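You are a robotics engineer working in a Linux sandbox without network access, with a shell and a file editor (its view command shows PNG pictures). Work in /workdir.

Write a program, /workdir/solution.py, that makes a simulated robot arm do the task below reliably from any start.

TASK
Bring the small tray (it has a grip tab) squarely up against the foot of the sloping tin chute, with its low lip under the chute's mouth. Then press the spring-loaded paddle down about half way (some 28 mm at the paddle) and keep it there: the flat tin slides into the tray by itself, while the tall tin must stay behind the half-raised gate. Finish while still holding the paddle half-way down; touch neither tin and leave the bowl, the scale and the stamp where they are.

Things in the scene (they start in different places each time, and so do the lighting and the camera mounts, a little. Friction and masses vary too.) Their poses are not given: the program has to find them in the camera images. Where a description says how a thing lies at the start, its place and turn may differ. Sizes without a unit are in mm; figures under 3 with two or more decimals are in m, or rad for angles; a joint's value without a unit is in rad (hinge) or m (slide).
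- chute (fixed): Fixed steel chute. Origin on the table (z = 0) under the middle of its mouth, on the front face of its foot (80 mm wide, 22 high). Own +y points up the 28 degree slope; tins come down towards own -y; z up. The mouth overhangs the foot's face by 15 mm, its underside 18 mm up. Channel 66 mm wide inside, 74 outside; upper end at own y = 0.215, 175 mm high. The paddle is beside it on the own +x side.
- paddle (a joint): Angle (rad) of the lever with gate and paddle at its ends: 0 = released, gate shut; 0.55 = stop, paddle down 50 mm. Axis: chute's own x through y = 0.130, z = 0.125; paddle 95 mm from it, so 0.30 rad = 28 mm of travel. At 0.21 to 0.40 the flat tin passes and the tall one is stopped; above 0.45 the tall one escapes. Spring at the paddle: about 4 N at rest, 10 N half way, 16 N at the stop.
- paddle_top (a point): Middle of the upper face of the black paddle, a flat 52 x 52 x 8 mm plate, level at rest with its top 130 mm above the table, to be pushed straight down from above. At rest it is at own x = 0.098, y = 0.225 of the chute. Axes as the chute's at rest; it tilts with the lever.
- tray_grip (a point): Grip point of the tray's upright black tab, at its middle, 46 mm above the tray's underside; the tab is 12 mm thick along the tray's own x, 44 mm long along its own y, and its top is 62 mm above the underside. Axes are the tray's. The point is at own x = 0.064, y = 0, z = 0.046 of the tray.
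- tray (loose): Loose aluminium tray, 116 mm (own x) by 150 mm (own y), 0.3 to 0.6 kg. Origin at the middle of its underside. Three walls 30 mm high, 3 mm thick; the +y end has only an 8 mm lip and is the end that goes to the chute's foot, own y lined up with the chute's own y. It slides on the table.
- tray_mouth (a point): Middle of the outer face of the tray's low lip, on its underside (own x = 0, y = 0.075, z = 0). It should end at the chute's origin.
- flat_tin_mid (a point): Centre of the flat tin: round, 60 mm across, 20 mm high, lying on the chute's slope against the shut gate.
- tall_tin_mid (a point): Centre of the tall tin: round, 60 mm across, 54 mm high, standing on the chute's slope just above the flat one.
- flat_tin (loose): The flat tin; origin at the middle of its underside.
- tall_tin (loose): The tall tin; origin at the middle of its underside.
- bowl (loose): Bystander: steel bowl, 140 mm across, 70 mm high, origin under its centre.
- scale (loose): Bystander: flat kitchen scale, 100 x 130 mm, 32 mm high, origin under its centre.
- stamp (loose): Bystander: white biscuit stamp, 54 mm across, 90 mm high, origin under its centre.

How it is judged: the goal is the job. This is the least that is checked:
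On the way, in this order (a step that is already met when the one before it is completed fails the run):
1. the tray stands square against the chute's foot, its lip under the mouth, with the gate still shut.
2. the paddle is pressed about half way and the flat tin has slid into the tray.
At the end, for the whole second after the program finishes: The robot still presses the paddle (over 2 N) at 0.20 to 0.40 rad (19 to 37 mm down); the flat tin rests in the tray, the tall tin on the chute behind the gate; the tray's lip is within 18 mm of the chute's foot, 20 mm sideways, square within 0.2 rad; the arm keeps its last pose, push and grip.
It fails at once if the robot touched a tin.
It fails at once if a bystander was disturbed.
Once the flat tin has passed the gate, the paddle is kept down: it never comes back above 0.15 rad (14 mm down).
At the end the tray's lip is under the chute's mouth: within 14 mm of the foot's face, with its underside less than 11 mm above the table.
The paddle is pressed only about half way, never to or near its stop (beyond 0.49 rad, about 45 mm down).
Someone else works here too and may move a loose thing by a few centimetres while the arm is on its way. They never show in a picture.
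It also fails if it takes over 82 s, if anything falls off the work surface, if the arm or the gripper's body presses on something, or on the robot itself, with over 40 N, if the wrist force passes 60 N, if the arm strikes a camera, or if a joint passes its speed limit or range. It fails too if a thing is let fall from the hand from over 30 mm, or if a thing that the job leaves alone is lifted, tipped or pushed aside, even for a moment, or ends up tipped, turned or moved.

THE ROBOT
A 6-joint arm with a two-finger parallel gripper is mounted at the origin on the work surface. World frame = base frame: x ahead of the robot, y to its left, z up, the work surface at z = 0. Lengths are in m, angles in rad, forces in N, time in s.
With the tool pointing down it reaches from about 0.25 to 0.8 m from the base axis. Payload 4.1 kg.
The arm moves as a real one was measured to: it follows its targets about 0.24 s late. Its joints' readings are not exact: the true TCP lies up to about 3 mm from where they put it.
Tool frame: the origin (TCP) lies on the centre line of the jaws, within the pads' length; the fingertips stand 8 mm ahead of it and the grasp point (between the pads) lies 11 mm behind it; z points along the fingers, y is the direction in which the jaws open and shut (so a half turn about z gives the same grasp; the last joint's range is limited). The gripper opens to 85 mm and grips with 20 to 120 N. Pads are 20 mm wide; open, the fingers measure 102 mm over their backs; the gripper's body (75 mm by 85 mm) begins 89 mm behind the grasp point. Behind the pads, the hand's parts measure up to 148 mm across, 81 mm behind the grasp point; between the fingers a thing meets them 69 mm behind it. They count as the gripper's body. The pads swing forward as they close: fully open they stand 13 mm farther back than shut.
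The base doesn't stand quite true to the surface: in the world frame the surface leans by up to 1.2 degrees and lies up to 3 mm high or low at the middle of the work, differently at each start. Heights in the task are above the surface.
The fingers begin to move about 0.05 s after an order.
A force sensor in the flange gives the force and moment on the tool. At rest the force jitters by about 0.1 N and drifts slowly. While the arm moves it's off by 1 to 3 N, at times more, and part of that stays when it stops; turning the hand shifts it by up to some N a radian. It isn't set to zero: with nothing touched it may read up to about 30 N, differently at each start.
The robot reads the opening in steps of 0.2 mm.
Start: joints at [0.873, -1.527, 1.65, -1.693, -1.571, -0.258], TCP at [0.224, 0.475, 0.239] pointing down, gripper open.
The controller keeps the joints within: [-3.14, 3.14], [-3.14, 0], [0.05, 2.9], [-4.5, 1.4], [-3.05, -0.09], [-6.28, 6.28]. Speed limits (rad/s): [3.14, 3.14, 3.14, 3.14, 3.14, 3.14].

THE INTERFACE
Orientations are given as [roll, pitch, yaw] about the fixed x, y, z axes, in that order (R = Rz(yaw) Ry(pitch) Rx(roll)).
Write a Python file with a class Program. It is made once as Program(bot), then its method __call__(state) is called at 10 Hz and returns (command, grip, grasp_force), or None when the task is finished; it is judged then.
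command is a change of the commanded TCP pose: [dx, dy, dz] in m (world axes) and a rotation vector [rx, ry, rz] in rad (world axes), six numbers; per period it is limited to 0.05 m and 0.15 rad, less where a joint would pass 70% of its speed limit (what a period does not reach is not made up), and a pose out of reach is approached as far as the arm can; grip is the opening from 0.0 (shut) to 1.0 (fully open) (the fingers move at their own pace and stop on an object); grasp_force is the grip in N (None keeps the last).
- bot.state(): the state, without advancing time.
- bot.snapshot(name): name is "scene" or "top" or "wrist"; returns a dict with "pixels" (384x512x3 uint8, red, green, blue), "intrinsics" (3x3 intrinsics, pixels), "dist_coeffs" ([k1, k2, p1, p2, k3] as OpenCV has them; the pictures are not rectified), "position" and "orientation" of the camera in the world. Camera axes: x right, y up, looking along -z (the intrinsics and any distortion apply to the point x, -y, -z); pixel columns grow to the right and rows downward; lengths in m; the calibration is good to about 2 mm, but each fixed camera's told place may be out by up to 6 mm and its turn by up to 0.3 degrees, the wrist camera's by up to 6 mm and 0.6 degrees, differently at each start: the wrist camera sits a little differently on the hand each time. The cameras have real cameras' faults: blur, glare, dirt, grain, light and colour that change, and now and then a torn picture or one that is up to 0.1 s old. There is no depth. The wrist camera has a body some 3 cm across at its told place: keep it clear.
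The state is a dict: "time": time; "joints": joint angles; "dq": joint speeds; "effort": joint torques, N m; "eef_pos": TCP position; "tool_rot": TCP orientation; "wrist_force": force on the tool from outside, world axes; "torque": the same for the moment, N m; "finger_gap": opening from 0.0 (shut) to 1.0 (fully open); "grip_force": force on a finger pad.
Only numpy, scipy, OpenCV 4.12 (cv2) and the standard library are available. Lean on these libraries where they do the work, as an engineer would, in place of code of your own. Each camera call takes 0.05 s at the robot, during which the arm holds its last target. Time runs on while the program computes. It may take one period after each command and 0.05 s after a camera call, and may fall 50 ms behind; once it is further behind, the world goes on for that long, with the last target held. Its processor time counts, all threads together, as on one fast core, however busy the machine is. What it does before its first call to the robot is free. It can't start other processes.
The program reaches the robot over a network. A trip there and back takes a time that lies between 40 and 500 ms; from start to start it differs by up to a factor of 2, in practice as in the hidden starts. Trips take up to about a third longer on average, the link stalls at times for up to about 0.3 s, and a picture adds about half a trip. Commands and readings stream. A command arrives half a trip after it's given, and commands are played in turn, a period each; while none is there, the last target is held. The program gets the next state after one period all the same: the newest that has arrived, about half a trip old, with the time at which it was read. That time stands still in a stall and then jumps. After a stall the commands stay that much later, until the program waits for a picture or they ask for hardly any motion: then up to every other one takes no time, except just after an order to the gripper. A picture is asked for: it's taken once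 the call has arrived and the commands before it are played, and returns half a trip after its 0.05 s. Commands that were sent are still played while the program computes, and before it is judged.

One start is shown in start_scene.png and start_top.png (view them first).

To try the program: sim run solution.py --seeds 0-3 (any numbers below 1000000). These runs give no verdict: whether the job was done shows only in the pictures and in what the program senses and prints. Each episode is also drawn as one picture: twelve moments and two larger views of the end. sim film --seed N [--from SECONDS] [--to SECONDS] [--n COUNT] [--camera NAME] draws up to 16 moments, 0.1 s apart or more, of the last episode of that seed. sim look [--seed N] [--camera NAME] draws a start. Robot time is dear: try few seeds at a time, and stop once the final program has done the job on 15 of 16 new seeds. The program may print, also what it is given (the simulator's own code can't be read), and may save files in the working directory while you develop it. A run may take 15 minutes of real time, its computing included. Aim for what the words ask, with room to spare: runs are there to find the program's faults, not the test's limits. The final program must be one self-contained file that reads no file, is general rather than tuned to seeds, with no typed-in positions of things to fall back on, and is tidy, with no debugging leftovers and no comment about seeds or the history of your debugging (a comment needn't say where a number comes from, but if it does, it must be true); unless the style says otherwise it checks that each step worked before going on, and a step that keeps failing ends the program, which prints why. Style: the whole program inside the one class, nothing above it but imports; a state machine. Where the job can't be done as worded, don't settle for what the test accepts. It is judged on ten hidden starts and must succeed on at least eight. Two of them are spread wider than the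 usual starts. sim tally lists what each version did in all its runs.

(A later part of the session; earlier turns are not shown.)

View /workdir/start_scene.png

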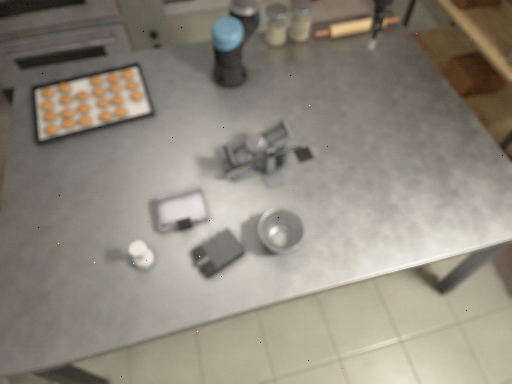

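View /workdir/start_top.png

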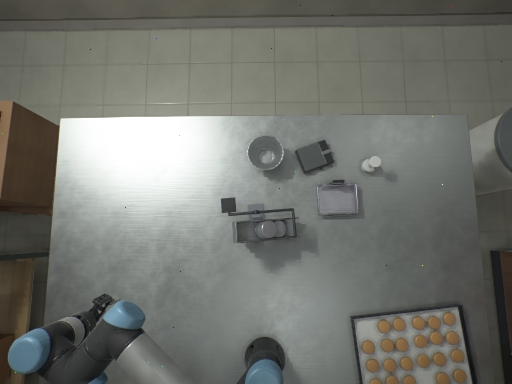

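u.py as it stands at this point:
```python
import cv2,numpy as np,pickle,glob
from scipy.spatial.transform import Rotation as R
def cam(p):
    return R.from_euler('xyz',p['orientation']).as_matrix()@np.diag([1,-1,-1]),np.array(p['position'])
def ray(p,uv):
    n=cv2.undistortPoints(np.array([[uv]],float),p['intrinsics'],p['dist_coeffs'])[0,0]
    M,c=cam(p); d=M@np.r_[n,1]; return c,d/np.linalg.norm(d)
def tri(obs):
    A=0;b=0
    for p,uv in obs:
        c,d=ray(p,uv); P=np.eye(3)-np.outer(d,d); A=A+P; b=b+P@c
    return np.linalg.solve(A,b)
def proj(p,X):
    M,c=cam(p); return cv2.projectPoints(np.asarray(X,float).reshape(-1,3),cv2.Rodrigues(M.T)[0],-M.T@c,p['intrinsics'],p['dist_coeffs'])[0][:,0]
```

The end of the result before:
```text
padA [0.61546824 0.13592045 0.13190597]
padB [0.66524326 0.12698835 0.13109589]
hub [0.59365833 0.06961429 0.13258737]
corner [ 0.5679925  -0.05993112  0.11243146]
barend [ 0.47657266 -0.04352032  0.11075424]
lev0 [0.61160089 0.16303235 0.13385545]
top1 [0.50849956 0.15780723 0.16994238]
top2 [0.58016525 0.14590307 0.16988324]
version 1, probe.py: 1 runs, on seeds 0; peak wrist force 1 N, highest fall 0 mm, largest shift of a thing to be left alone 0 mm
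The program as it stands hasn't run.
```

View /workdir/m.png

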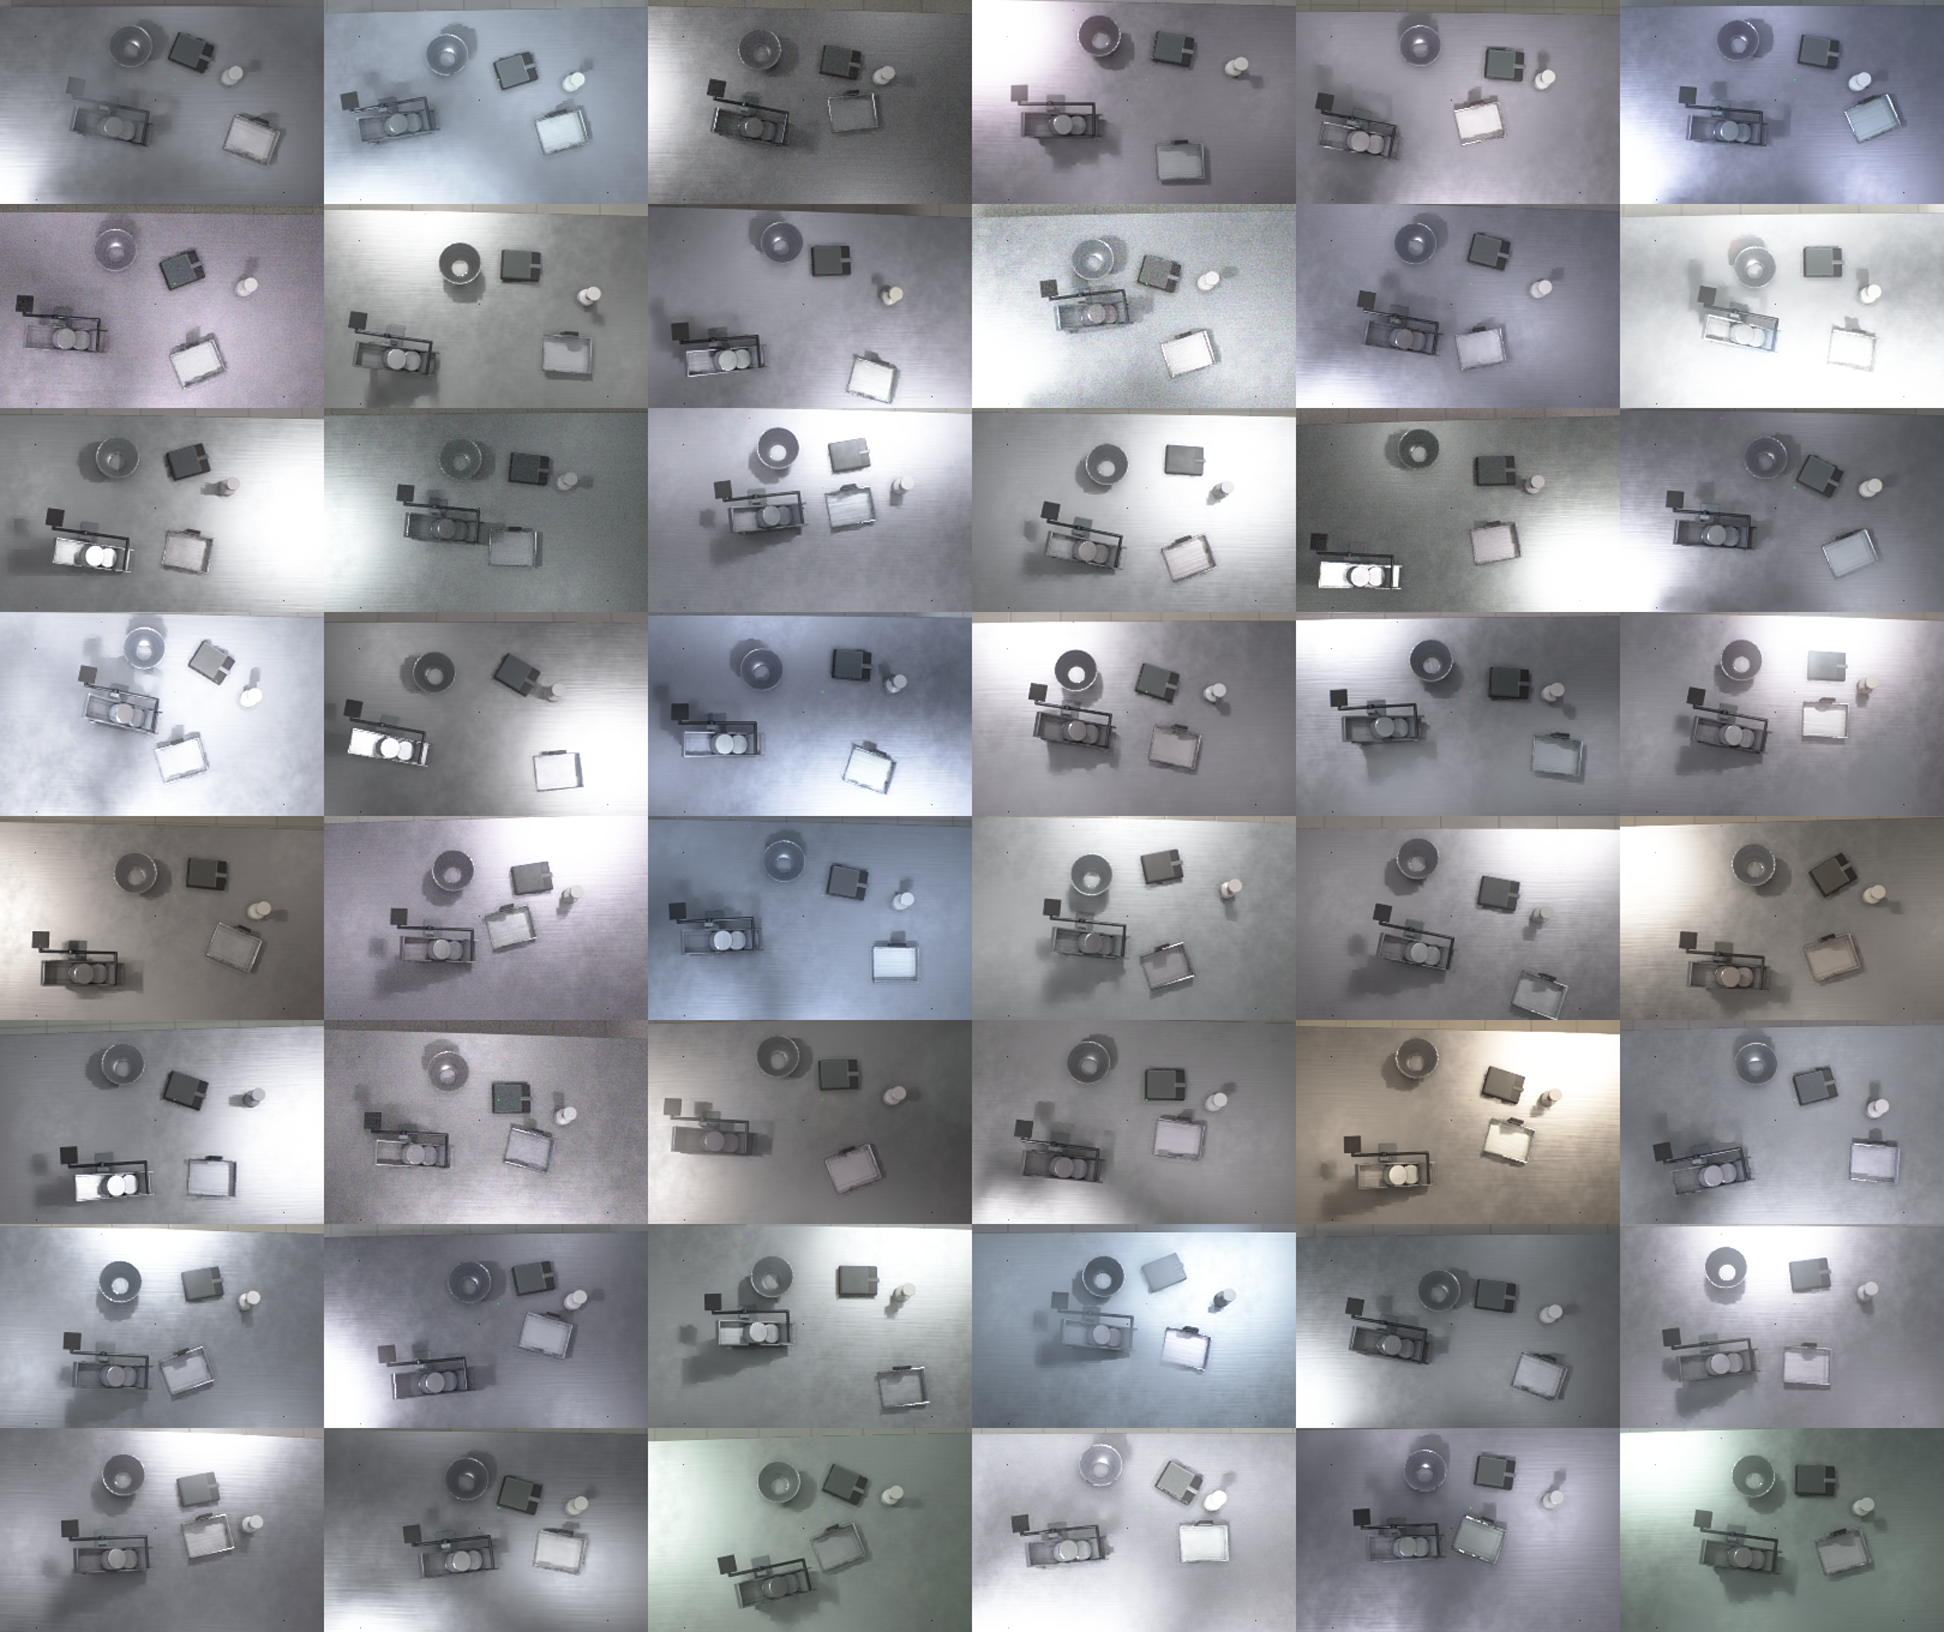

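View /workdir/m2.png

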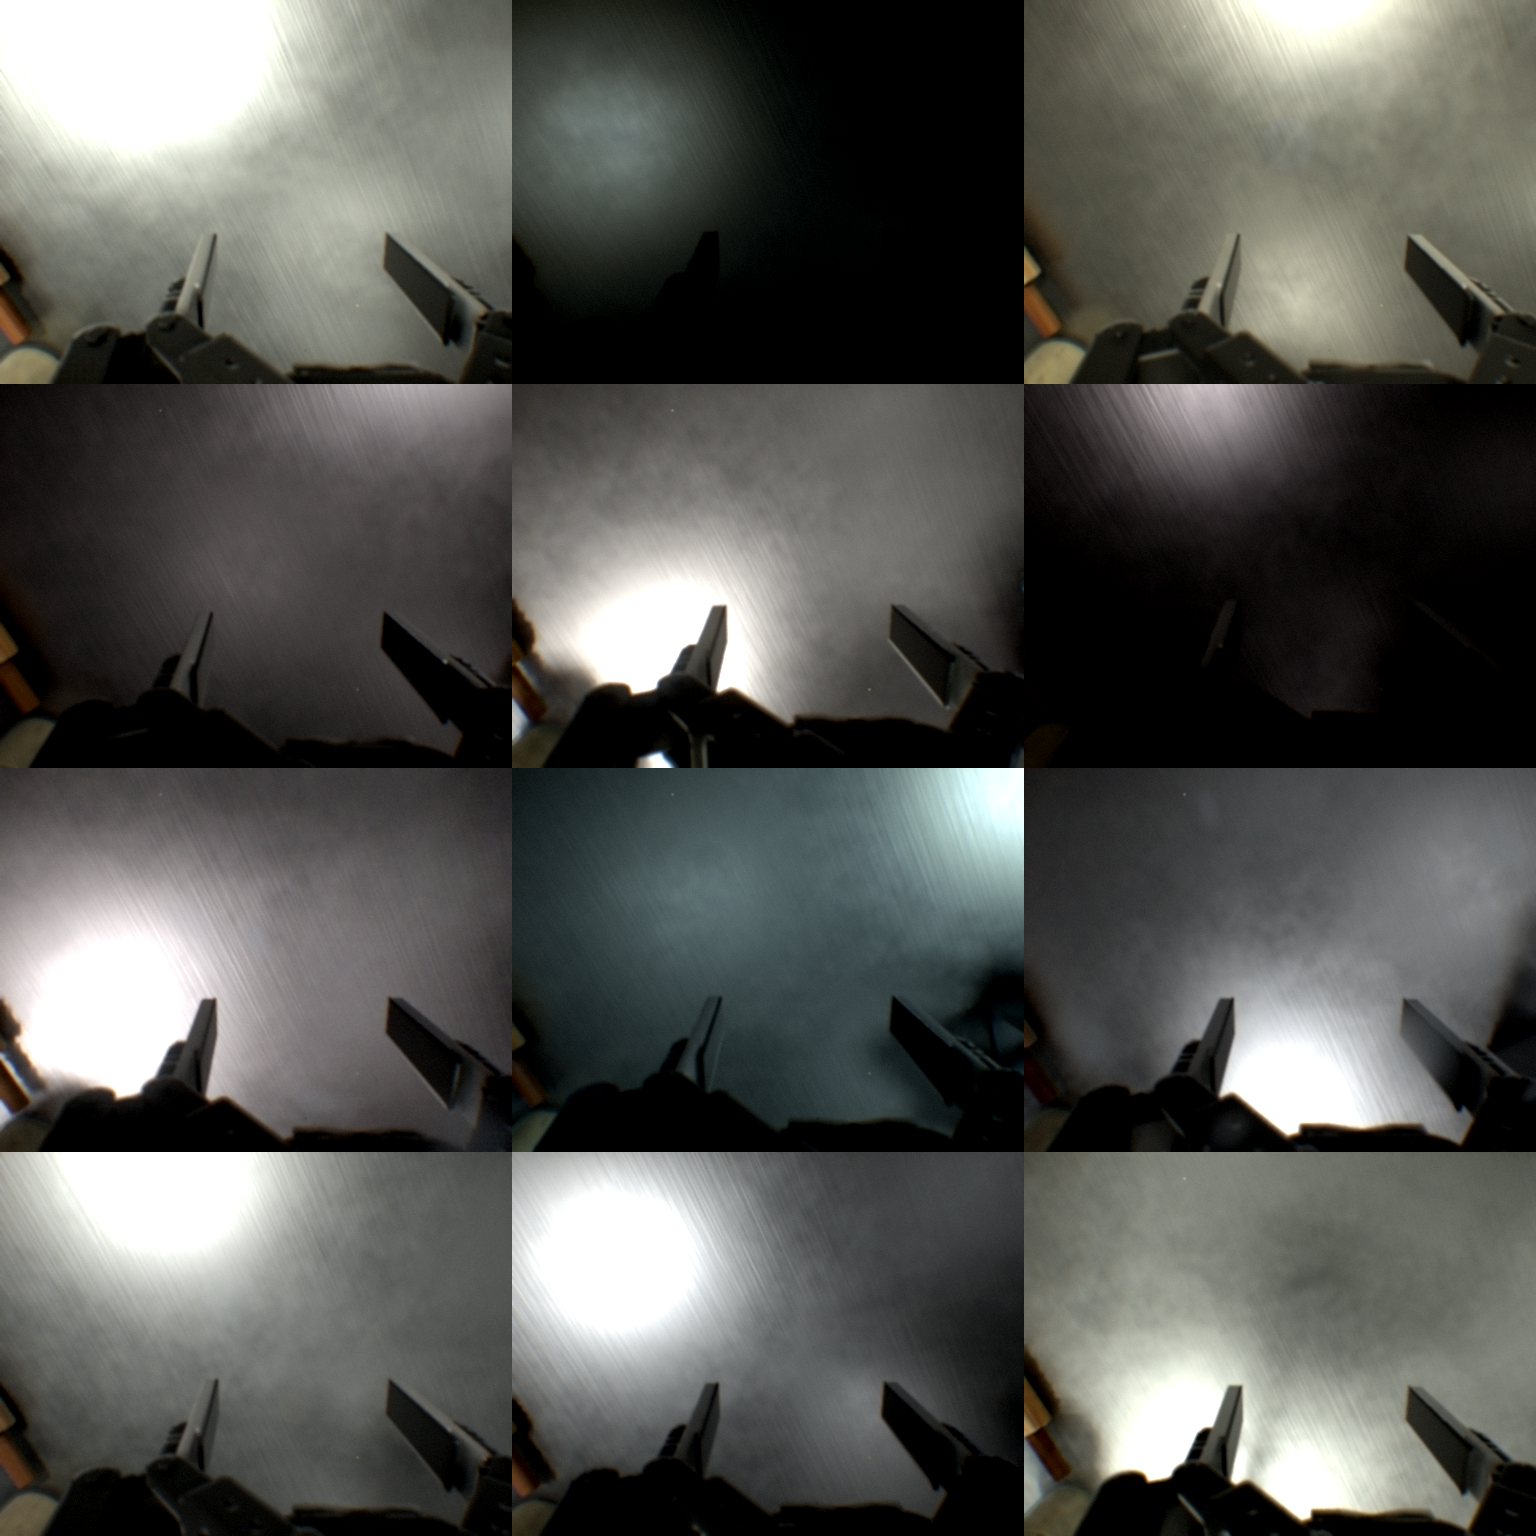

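```bash
cd /workdir; cat > m1.py <<'E'
from u import *
d=pickle.load(open(sorted(glob.glob('data/*.pkl'))[0],'rb'))
f=lambda u,v:((u%896+.5)/1.75-.5,(v%672+.5)/1.75-.5)
Rz=R.from_euler('z',-.175); o=np.array([.510,-.0476,0])
for n,ob in [('tall',[(3,(573,257)),(4,(1140,258)),(6,(1331,1068))]),('flat',[(4,(1218,260)),(6,(1341,981))]),('corner',[(3,(725,183)),(4,(1308,185)),(6,(1249,880))]),('barend',[(3,(685,322)),(4,(1285,324)),(6,(1414,910)),(5,(506,1221))]),('hub',[(3,(528,139)),(4,(1090,141)),(6,(1208,1106))]),
 ('walltip',[(4,(1319,319)),(6,(1415,868)),(5,(509,1148))]),('walltip2',[(4,(1327,223)),(6,(1307,853)),(5,(408,1135))])]:
    print(n,Rz.inv().apply(tri([(d[i],f(*a)) for i,a in ob])-o).round(4))
im=[cv2.resize(d[i]['pixels'][y:y+210,x:x+280,::-1],None,fx=3.4,fy=3.4,interpolation=cv2.INTER_CUBIC) for i,x,y in[(3,170,0),(4,0,0),(5,130,174),(6,110,90)]]
cv2.imwrite('m.png',(255*(np.vstack([np.hstack(im[:2]),np.hstack(im[2:4])])/255)**.7).astype('u1'))
E
python3 m1.py
```

View /workdir/m.png

```text
tall [-0.0008  0.0912  0.1486]
flat [0.0011 0.049  0.1178]
corner [0.0597 0.0005 0.1194]
barend [-0.0322  0.0008  0.1173]
hub [0.0624 0.1302 0.1382]
walltip [-0.0362 -0.0222  0.06  ]
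walltip2 [ 0.0354 -0.0174  0.0552]
```

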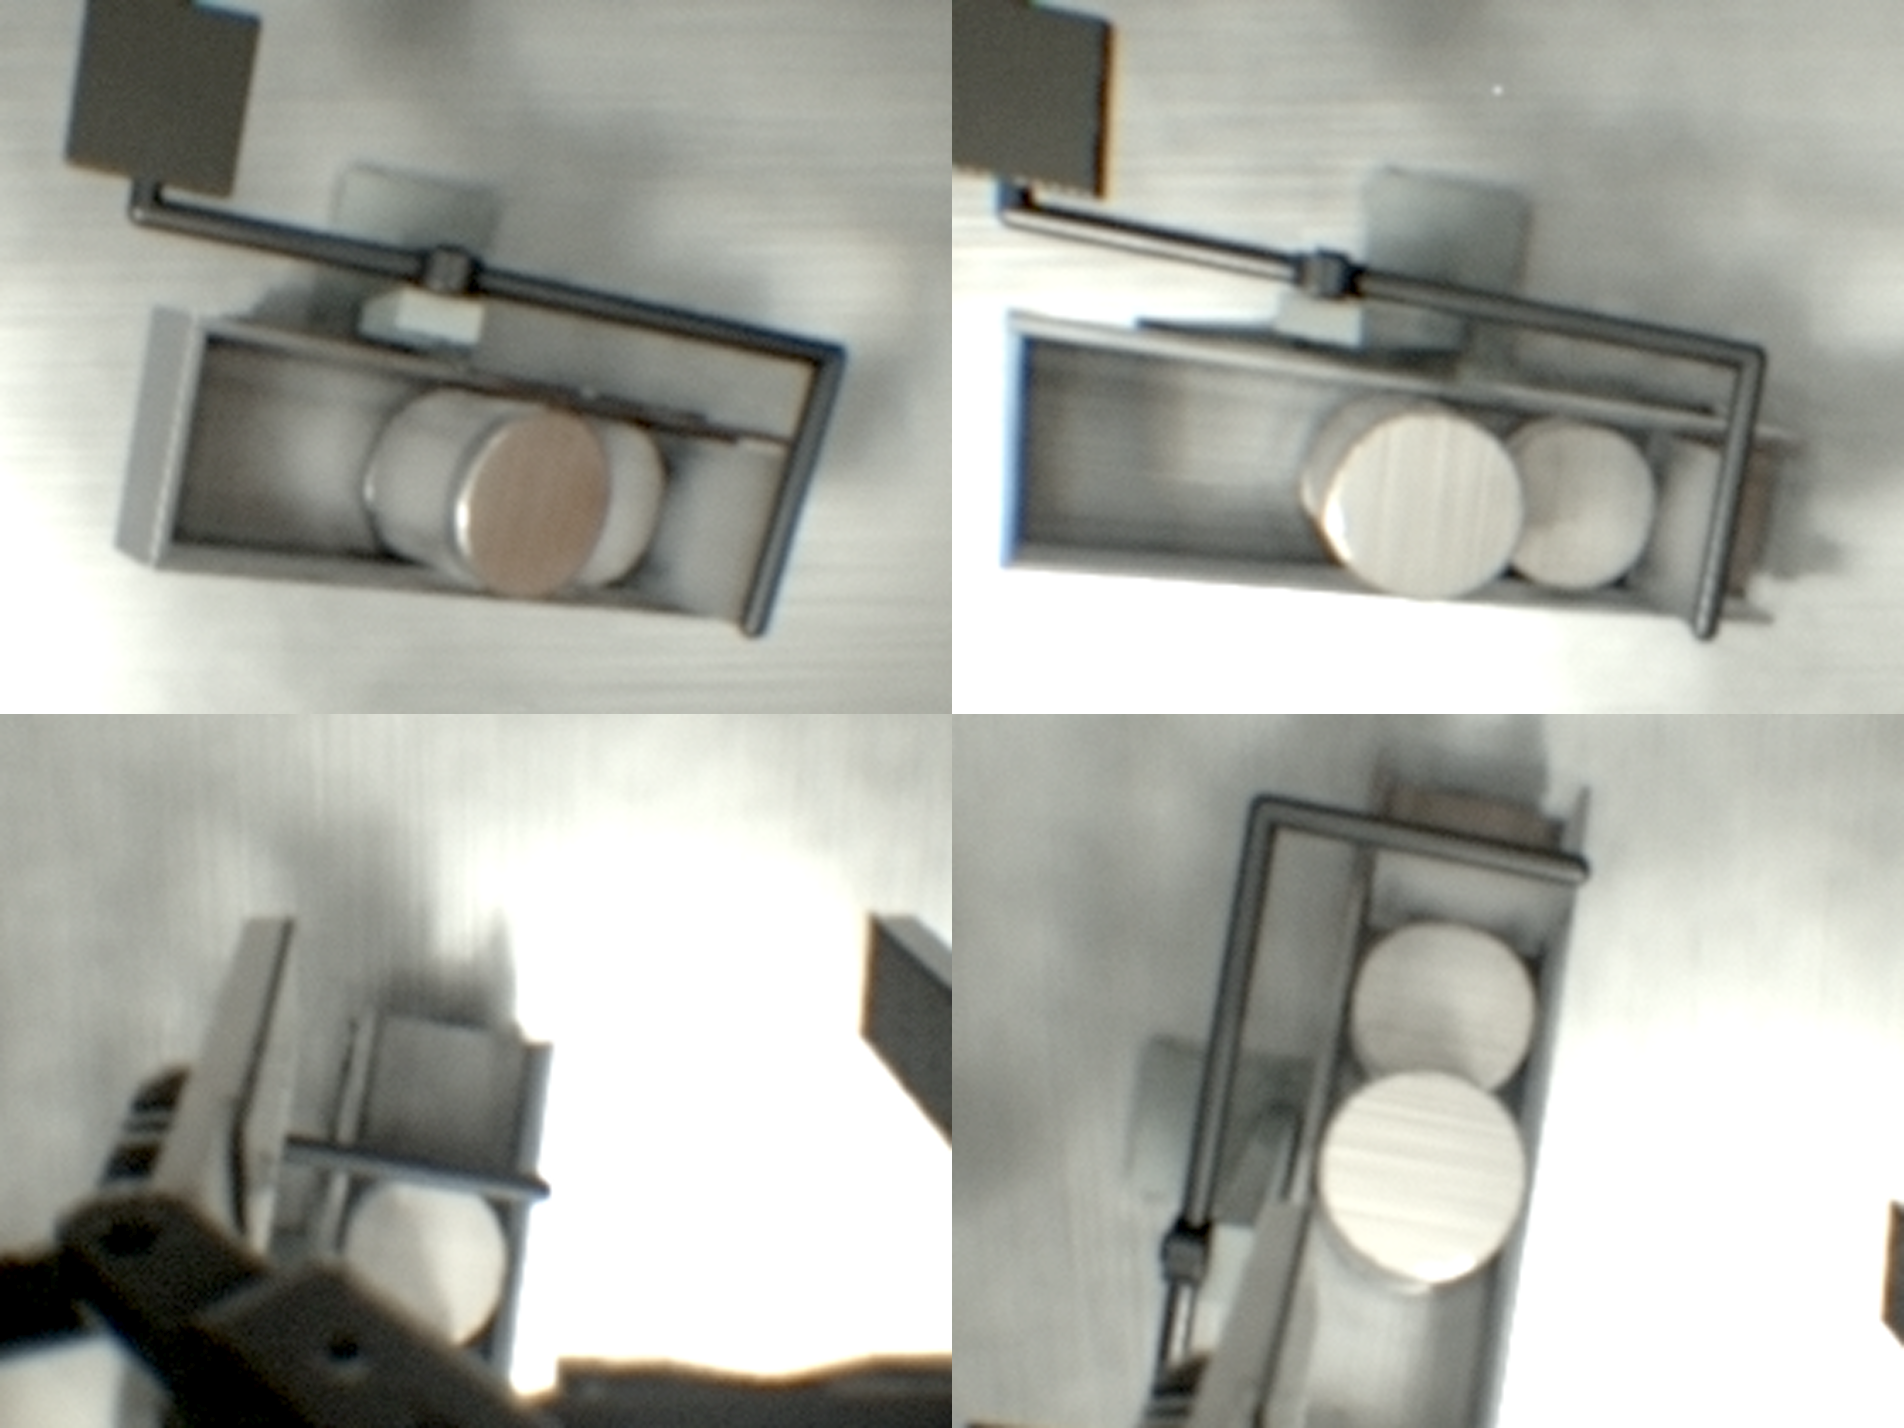

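```bash
cd /workdir; cat > vis.py <<'E'
import cv2
import numpy as np
from scipy import optimize
from scipy.spatial.transform import Rotation

class Vis:
    @staticmethod
    def edges(corners, signed=0.0, weight=1.0, step=0.008):
        rows = []
        for a, b in zip(np.array(corners[:-1], float), np.array(corners[1:], float)):
            length = np.linalg.norm(b - a)
            n = max(1, round(length / step))
            for s in (np.arange(n) + 0.5) / n:
                rows.append([*(a + s * (b - a)), *((b - a) / length), weight * signed, weight * (1 - abs(signed))])
        return np.array(rows)

    @classmethod
    def box(cls, x0, x1, y0, y1, z, **kw):
        return cls.edges([(x0, y0, z), (x1, y0, z), (x1, y1, z), (x0, y1, z), (x0, y0, z)], **kw)

    @classmethod
    def lid(cls, y, z, a0=0, a1=2*np.pi, **kw):
        a = np.linspace(a0, a1, round((a1-a0)/0.3)); s=np.radians(28)
        return cls.edges(np.c_[0.03*np.cos(a), y+0.03*np.sin(a)*np.cos(s), z+0.03*np.sin(a)*np.sin(s)], **kw)

    @classmethod
    def chute_model(cls, lx=0.061, r=0.005, gy=-0.001, gz=0.109, ty=0.203, tz=0.170, my=-0.02, mz=0.052, tally=0.092, tallz=0.141, flaty=0.05, flatz=0.081):
        e = cls.edges
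        return np.vstack([
            cls.box(0.072, 0.124, 0.199, 0.251, 0.128, signed=0.7, weight=1.5),
            e([(-0.033, gy - r, gz), (lx + r, gy - r, gz), (lx + r, 0.120, 0.124)], signed=0.7),
            e([(lx + r, 0.140, 0.125), (lx + r, 0.198, 0.125)], signed=0.7),
            e([(lx - r, 0.226, 0.125), (lx - r, 0.140, 0.125)], signed=0.7),
            e([(lx - r, 0.120, 0.124), (lx - r, gy + r, gz), (-0.033, gy + r, gz)], signed=0.7),
            e([(0.037, my, mz), (0.037, ty, tz), (-0.037, ty, tz), (-0.037, my, mz)]),
            cls.lid(tally, tallz, weight=0.6),
            cls.lid(flaty, flatz, 0.9*np.pi, 2.1*np.pi, weight=0.6)])

    @classmethod
    def tray_model(cls):
        e = cls.edges
        return np.vstack([
            e([(0.0565, 0.075, 0.03), (0.0565, 0.024, 0.03)]),
            e([(0.0565, -0.024, 0.03), (0.0565, -0.0735, 0.03), (-0.0565, -0.0735, 0.03), (-0.0565, 0.075, 0.03)]),
            e([(-0.055, 0.0735, 0.008), (0.055, 0.0735, 0.008)]),
            cls.box(0.058, 0.070, -0.022, 0.022, 0.062, signed=1.0, weight=1.5, step=0.006)])

    @staticmethod
    def view(shot):
        K = np.array(shot["intrinsics"], float)
        grey = cv2.cvtColor(shot["pixels"].astype(np.float32), cv2.COLOR_RGB2GRAY)
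        maps = cv2.initUndistortRectifyMap(K, np.array(shot["dist_coeffs"], float), None, K, grey.shape[::-1], cv2.CV_32FC1)
        grey = cv2.remap(np.sqrt(grey + 2), *maps, cv2.INTER_LINEAR, borderMode=cv2.BORDER_REPLICATE)
        axes = Rotation.from_euler("xyz", shot["orientation"]).as_matrix() * [1, -1, -1]
        return {"grey": grey, "P": K @ axes.T @ np.c_[np.eye(3), -np.array(shot["position"])], "eye": np.array(shot["position"]), "f": K[0,0]}

    @staticmethod
    def field(grey, spread, floor=None):
        grey = cv2.GaussianBlur(grey, (0, 0), 0.7)
        gx, gy = cv2.Sobel(grey, cv2.CV_32F, 1, 0), cv2.Sobel(grey, cv2.CV_32F, 0, 1)
        power = gx * gx + gy * gy
        norm = cv2.GaussianBlur(power, (0, 0), 1.5) + 8 * np.median(power[::3, ::3]) + 0.01
        f = cv2.merge([gx / np.sqrt(norm), gy / np.sqrt(norm), (gx * gx - gy * gy) / norm, 2 * gx * gy / norm])
        f = f - cv2.blur(f, (25, 25))
        return cv2.GaussianBlur(f, (0, 0), spread)

    @staticmethod
    def weights(model, tx, ty):
        a = np.arctan2(-tx, ty)
        return np.stack([model[:, 6] * np.cos(a), model[:, 6] * np.sin(a), model[:, 7] * np.cos(2 * a), model[:, 7] * np.sin(2 * a)], -1) / np.abs(model[:, 6:]).sum()

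    @classmethod
    def search(cls, view, model, lo, hi, yaws, cell=0.004, count=4):
        pad = int(np.hypot(model[:, 0], model[:, 1]).max() / cell) + 2
        nx, ny = (np.ceil((np.array(hi) - lo) / cell)).astype(int)
        x0, y0 = np.array(lo) - pad * cell
        heights, layer = np.unique(np.round(model[:, 2] / 0.01) * 0.01, return_inverse=True)
        planes = []
        for z in heights:
            H = view["P"] @ [[cell, 0, x0], [0, cell, y0], [0, 0, z], [0, 0, 1]]
            planes.append(cls.field(cv2.warpPerspective(view["grey"], H, (nx + 2 * pad, ny + 2 * pad), flags=cv2.INTER_LINEAR | cv2.WARP_INVERSE_MAP, borderMode=cv2.BORDER_REPLICATE), 0.7))
        best, best_yaw = np.full((ny, nx), -1.0), np.zeros((ny, nx))
        for yaw in yaws:
            turn = Rotation.from_euler("z", yaw)
            at = np.round(turn.apply(model[:, :3]) / cell).astype(int) + pad
            t = turn.apply(model[:, 3:6])
            w = cls.weights(model, t[:, 0], t[:, 1]).astype(np.float32)
            total = np.zeros((ny, nx), np.float32)
            for k, (i, j, _), wk in zip(layer, at, w):
                total += cv2.transform(planes[k][j:j + ny, i:i + nx], wk[None])
            best_yaw[total > best] = yaw
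            best = np.maximum(best, total)
        out = []
        for _ in range(count):
            j, i = np.unravel_index(best.argmax(), best.shape)
            out.append((np.array([lo[0] + i * cell, lo[1] + j * cell, 0, best_yaw[j, i]]), best[j, i]))
            cv2.circle(best, (int(i), int(j)), 6, -1.0, -1)
        return out

def draw(view, model, pose, im, s=1, col=(0,0,255)):
    X=Rotation.from_euler('z',pose[3]).apply(model[:,:3])+pose[:3]
    u=np.c_[X,np.ones(len(X))]@view['P'].T; u=(u[:,:2]/u[:,2:]+.5)*s-.5
    for p in u: cv2.circle(im,(int(p[0]*8),int(p[1]*8)),7,col,-1,cv2.LINE_AA,3)
E
cat > t1.py <<'E'
from u import *; from vis import *; import time
cv2.setNumThreads(1)
d=pickle.load(open(sorted(glob.glob('data/*.pkl'))[0],'rb'))
C,T=Vis.chute_model(),Vis.tray_model(); print(len(C),len(T))
ims=[]
for s in range(48):
    p=dict(d[0]); p['pixels']=cv2.imread(f'looks/top_{s}.png')[...,::-1]
    v=Vis.view(p); t=time.process_time()
    c=Vis.search(v,C,(.25,-.5),(.82,.45),np.arange(-np.pi,np.pi,.06))
    t1=time.process_time()
    r=Vis.search(v,T,(.25,-.55),(.82,.45),np.arange(-np.pi,np.pi,.08))
    print(s,c[0][0].round(3),np.round([x[1] for x in c[:2]],2),r[0][0].round(3),np.round([x[1] for x in r[:3]],2),round(t1-t,2),round(time.process_time()-t1,2))
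    im=cv2.resize(p['pixels'][...,::-1],None,fx=2,fy=2); draw(v,C[::2],c[0][0],im,2); draw(v,T[::2],r[0][0],im,2,(0,255,0)); ims.append(im[210:550,300:840])
cv2.imwrite('m.png',cv2.resize(np.vstack([np.hstack(ims[i:i+6]) for i in range(0,48,6)]),None,fx=.6,fy=.6,interpolation=cv2.INTER_AREA))
E
python3 t1.py
```

View /workdir/m.png

```text
201 77
0 [ 0.514 -0.044  0.    -0.202] [0.61 0.39] [ 0.49  -0.398  0.    -0.422] [0.72 0.67 0.5 ] 3.23 0.75
1 [0.562 0.072 0.    0.218] [0.58 0.3 ] [ 0.514 -0.358  0.     0.298] [0.73 0.53 0.51] 2.89 0.72
2 [ 0.51  -0.024  0.    -0.202] [0.68 0.4 ] [ 0.582 -0.246  0.     0.058] [0.68 0.53 0.51] 2.82 0.73
3 [ 0.534  0.024  0.    -0.022] [0.74 0.4 ] [ 0.426 -0.254  0.    -3.142] [0.71 0.57 0.56] 3.01 0.72
4 [ 0.47   0.1    0.    -0.202] [0.59 0.3 ] [ 0.546 -0.182  0.     0.138] [0.77 0.6  0.59] 2.54 0.66
5 [ 0.51  -0.036  0.    -0.082] [0.78 0.48] [ 0.558 -0.406  0.     0.378] [0.77 0.6  0.5 ] 2.69 0.63
6 [ 0.502  0.096  0.    -0.082] [0.69 0.32] [ 0.43  -0.226  0.     0.378] [0.78 0.63 0.56] 2.59 0.93
7 [ 0.434  0.076  0.    -0.142] [0.79 0.39] [ 0.458 -0.37   0.    -0.102] [0.73 0.58 0.5 ] 2.57 0.68
8 [0.454 0.056 0.    0.098] [0.68 0.36] [ 0.37  -0.31   0.    -0.262] [0.81 0.58 0.52] 2.95 0.95
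9 [ 0.59  -0.076  0.     0.098] [0.68 0.39] [ 0.458 -0.282  0.     0.298] [0.8  0.63 0.55] 2.82 1.09
10 [ 0.494 -0.032  0.    -0.142] [0.69 0.43] [ 0.474 -0.182  0.     0.138] [0.7  0.64 0.47] 3.46 1.04
11 [ 0.502 -0.076  0.    -0.202] [0.64 0.4 ] [ 0.47  -0.33   0.    -0.182] [0.82 0.58 0.5 ] 3.37 0.77
12 [ 0.458  0.012  0.    -0.142] [0.78 0.41] [ 0.482 -0.19   0.     2.938] [0.75 0.65 0.6 ] 3.12 0.78
13 [ 0.542 -0.076  0.    -0.082] [0.76 0.45] [ 0.486 -0.194  0.    -0.022] [0.59 0.53 0.48] 3.53 0.93
14 [ 0.594 -0.072  0.     0.098] [0.65 0.4 ] [ 0.626 -0.242  0.     0.138] [0.8  0.55 0.53] 3.1 0.77
15 [ 0.466 -0.048  0.    -0.202] [0.67 0.37] [ 0.47  -0.282  0.    -2.822] [0.75 0.57 0.56] 3.27 0.78
16 [ 0.402  0.1    0.    -0.082] [0.76 0.49] [ 0.502 -0.23   0.     0.138] [0.8  0.58 0.56] 3.41 0.72
17 [ 0.522  0.004  0.    -0.082] [0.74 0.49] [ 0.47  -0.33   0.     0.378] [0.78 0.63 0.55] 3.35 0.93
18 [ 0.59  -0.076  0.    -0.202] [0.56 0.29] [ 0.466 -0.174  0.     0.298] [0.84 0.63 0.61] 2.98 1.11
19 [ 0.486  0.096  0.    -0.202] [0.77 0.43] [ 0.426 -0.334  0.     0.138] [0.85 0.66 0.57] 4.14 1.08
20 [ 0.514  0.068  0.    -0.022] [0.72 0.37] [ 0.43  -0.294  0.    -0.342] [0.81 0.56 0.54] 3.05 0.84
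21 [ 0.542 -0.02   0.    -0.142] [0.77 0.45] [ 0.51  -0.234  0.    -0.262] [0.68 0.6  0.53] 3.2 0.77
22 [0.57  0.028 0.    0.038] [0.7  0.36] [ 0.478 -0.426  0.    -0.102] [0.71 0.61 0.58] 3.49 0.76
23 [ 0.522 -0.044  0.    -0.202] [0.66 0.34] [ 0.594 -0.254  0.    -0.102] [0.7  0.58 0.53] 3.5 0.77
24 [ 0.438  0.04   0.    -0.022] [0.81 0.44] [ 0.518 -0.342  0.    -0.422] [0.82 0.62 0.52] 3.09 0.88
25 [ 0.51  -0.056  0.    -0.022] [0.7  0.39] [ 0.59  -0.19   0.    -2.902] [0.73 0.52 0.52] 2.89 0.68
26 [0.542 0.072 0.    0.038] [0.52 0.29] [ 0.482 -0.378  0.    -3.142] [0.76 0.6  0.57] 3.28 0.78
27 [ 0.522 -0.068  0.    -0.082] [0.69 0.39] [ 0.458 -0.21   0.     0.298] [0.78 0.59 0.55] 3.24 1.23
28 [ 0.482 -0.072  0.    -0.202] [0.69 0.38] [ 0.362 -0.366  0.    -0.342] [0.74 0.58 0.54] 5.02 1.29
29 [ 0.426 -0.036  0.    -0.082] [0.78 0.4 ] [ 0.49  -0.27   0.     0.298] [0.72 0.53 0.53] 4.93 1.25
30 [ 0.422 -0.052  0.     0.038] [0.79 0.42] [ 0.434 -0.266  0.    -0.102] [0.84 0.67 0.6 ] 4.85 1.28
31 [ 0.51   0.02   0.    -0.022] [0.58 0.32] [ 0.522 -0.246  0.    -0.342] [0.68 0.57 0.53] 4.96 1.01
32 [ 0.546  0.092  0.    -0.022] [0.74 0.43] [ 0.466 -0.246  0.     0.378] [0.81 0.58 0.49] 2.94 0.76
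33 [ 0.458  0.016  0.    -0.142] [0.69 0.42] [ 0.742 -0.214  0.    -3.142] [0.77 0.65 0.5 ] 3.24 0.74
34 [ 0.45  -0.012  0.     0.038] [0.65 0.35] [ 0.554 -0.274  0.    -0.262] [0.69 0.61 0.6 ] 3.86 0.75
35 [0.47  0.016 0.    0.218] [0.56 0.33] [ 0.482 -0.406  0.    -0.102] [0.74 0.62 0.47] 3.03 0.81
36 [ 0.45  -0.048  0.    -0.082] [0.67 0.39] [ 0.47  -0.19   0.     0.298] [0.67 0.53 0.51] 4.67 0.86
37 [ 0.446 -0.04   0.     0.098] [0.8  0.49] [ 0.586 -0.302  0.    -0.262] [0.85 0.55 0.5 ] 3.65 0.78
38 [ 0.59  -0.036  0.     0.038] [0.73 0.36] [ 0.414 -0.398  0.     0.058] [0.81 0.66 0.55] 3.14 0.95
39 [ 0.57  -0.092  0.    -0.082] [0.69 0.4 ] [ 0.542 -0.278  0.     2.938] [0.7  0.57 0.49] 3.46 1.17
40 [ 0.534  0.004  0.    -0.142] [0.73 0.43] [ 0.446 -0.37   0.    -0.342] [0.71 0.53 0.52] 4.39 1.19
41 [ 0.502 -0.004  0.     0.098] [0.67 0.36] [ 0.486 -0.186  0.    -0.102] [0.79 0.5  0.49] 4.39 1.21
42 [ 0.522 -0.052  0.     0.038] [0.73 0.39] [ 0.594 -0.258  0.     0.218] [0.74 0.57 0.55] 4.51 1.19
43 [ 0.522 -0.116  0.     0.098] [0.65 0.37] [ 0.538 -0.346  0.    -0.182] [0.66 0.64 0.52] 4.39 0.97
44 [ 0.458 -0.092  0.     0.218] [0.79 0.53] [ 0.558 -0.19   0.     0.298] [0.66 0.66 0.49] 3.46 0.94
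45 [0.554 0.008 0.    0.098] [0.72 0.41] [ 0.57  -0.338  0.    -0.022] [1.   0.68 0.59] 2.89 0.94
46 [ 0.558 -0.04   0.     0.038] [0.64 0.31] [ 0.814 -0.226  0.     2.938] [0.69 0.65 0.52] 3.98 1.18
47 [ 0.51  -0.076  0.    -0.142] [0.77 0.46] [ 0.542 -0.294  0.     0.218] [0.7  0.62 0.61] 4.48 1.03
```

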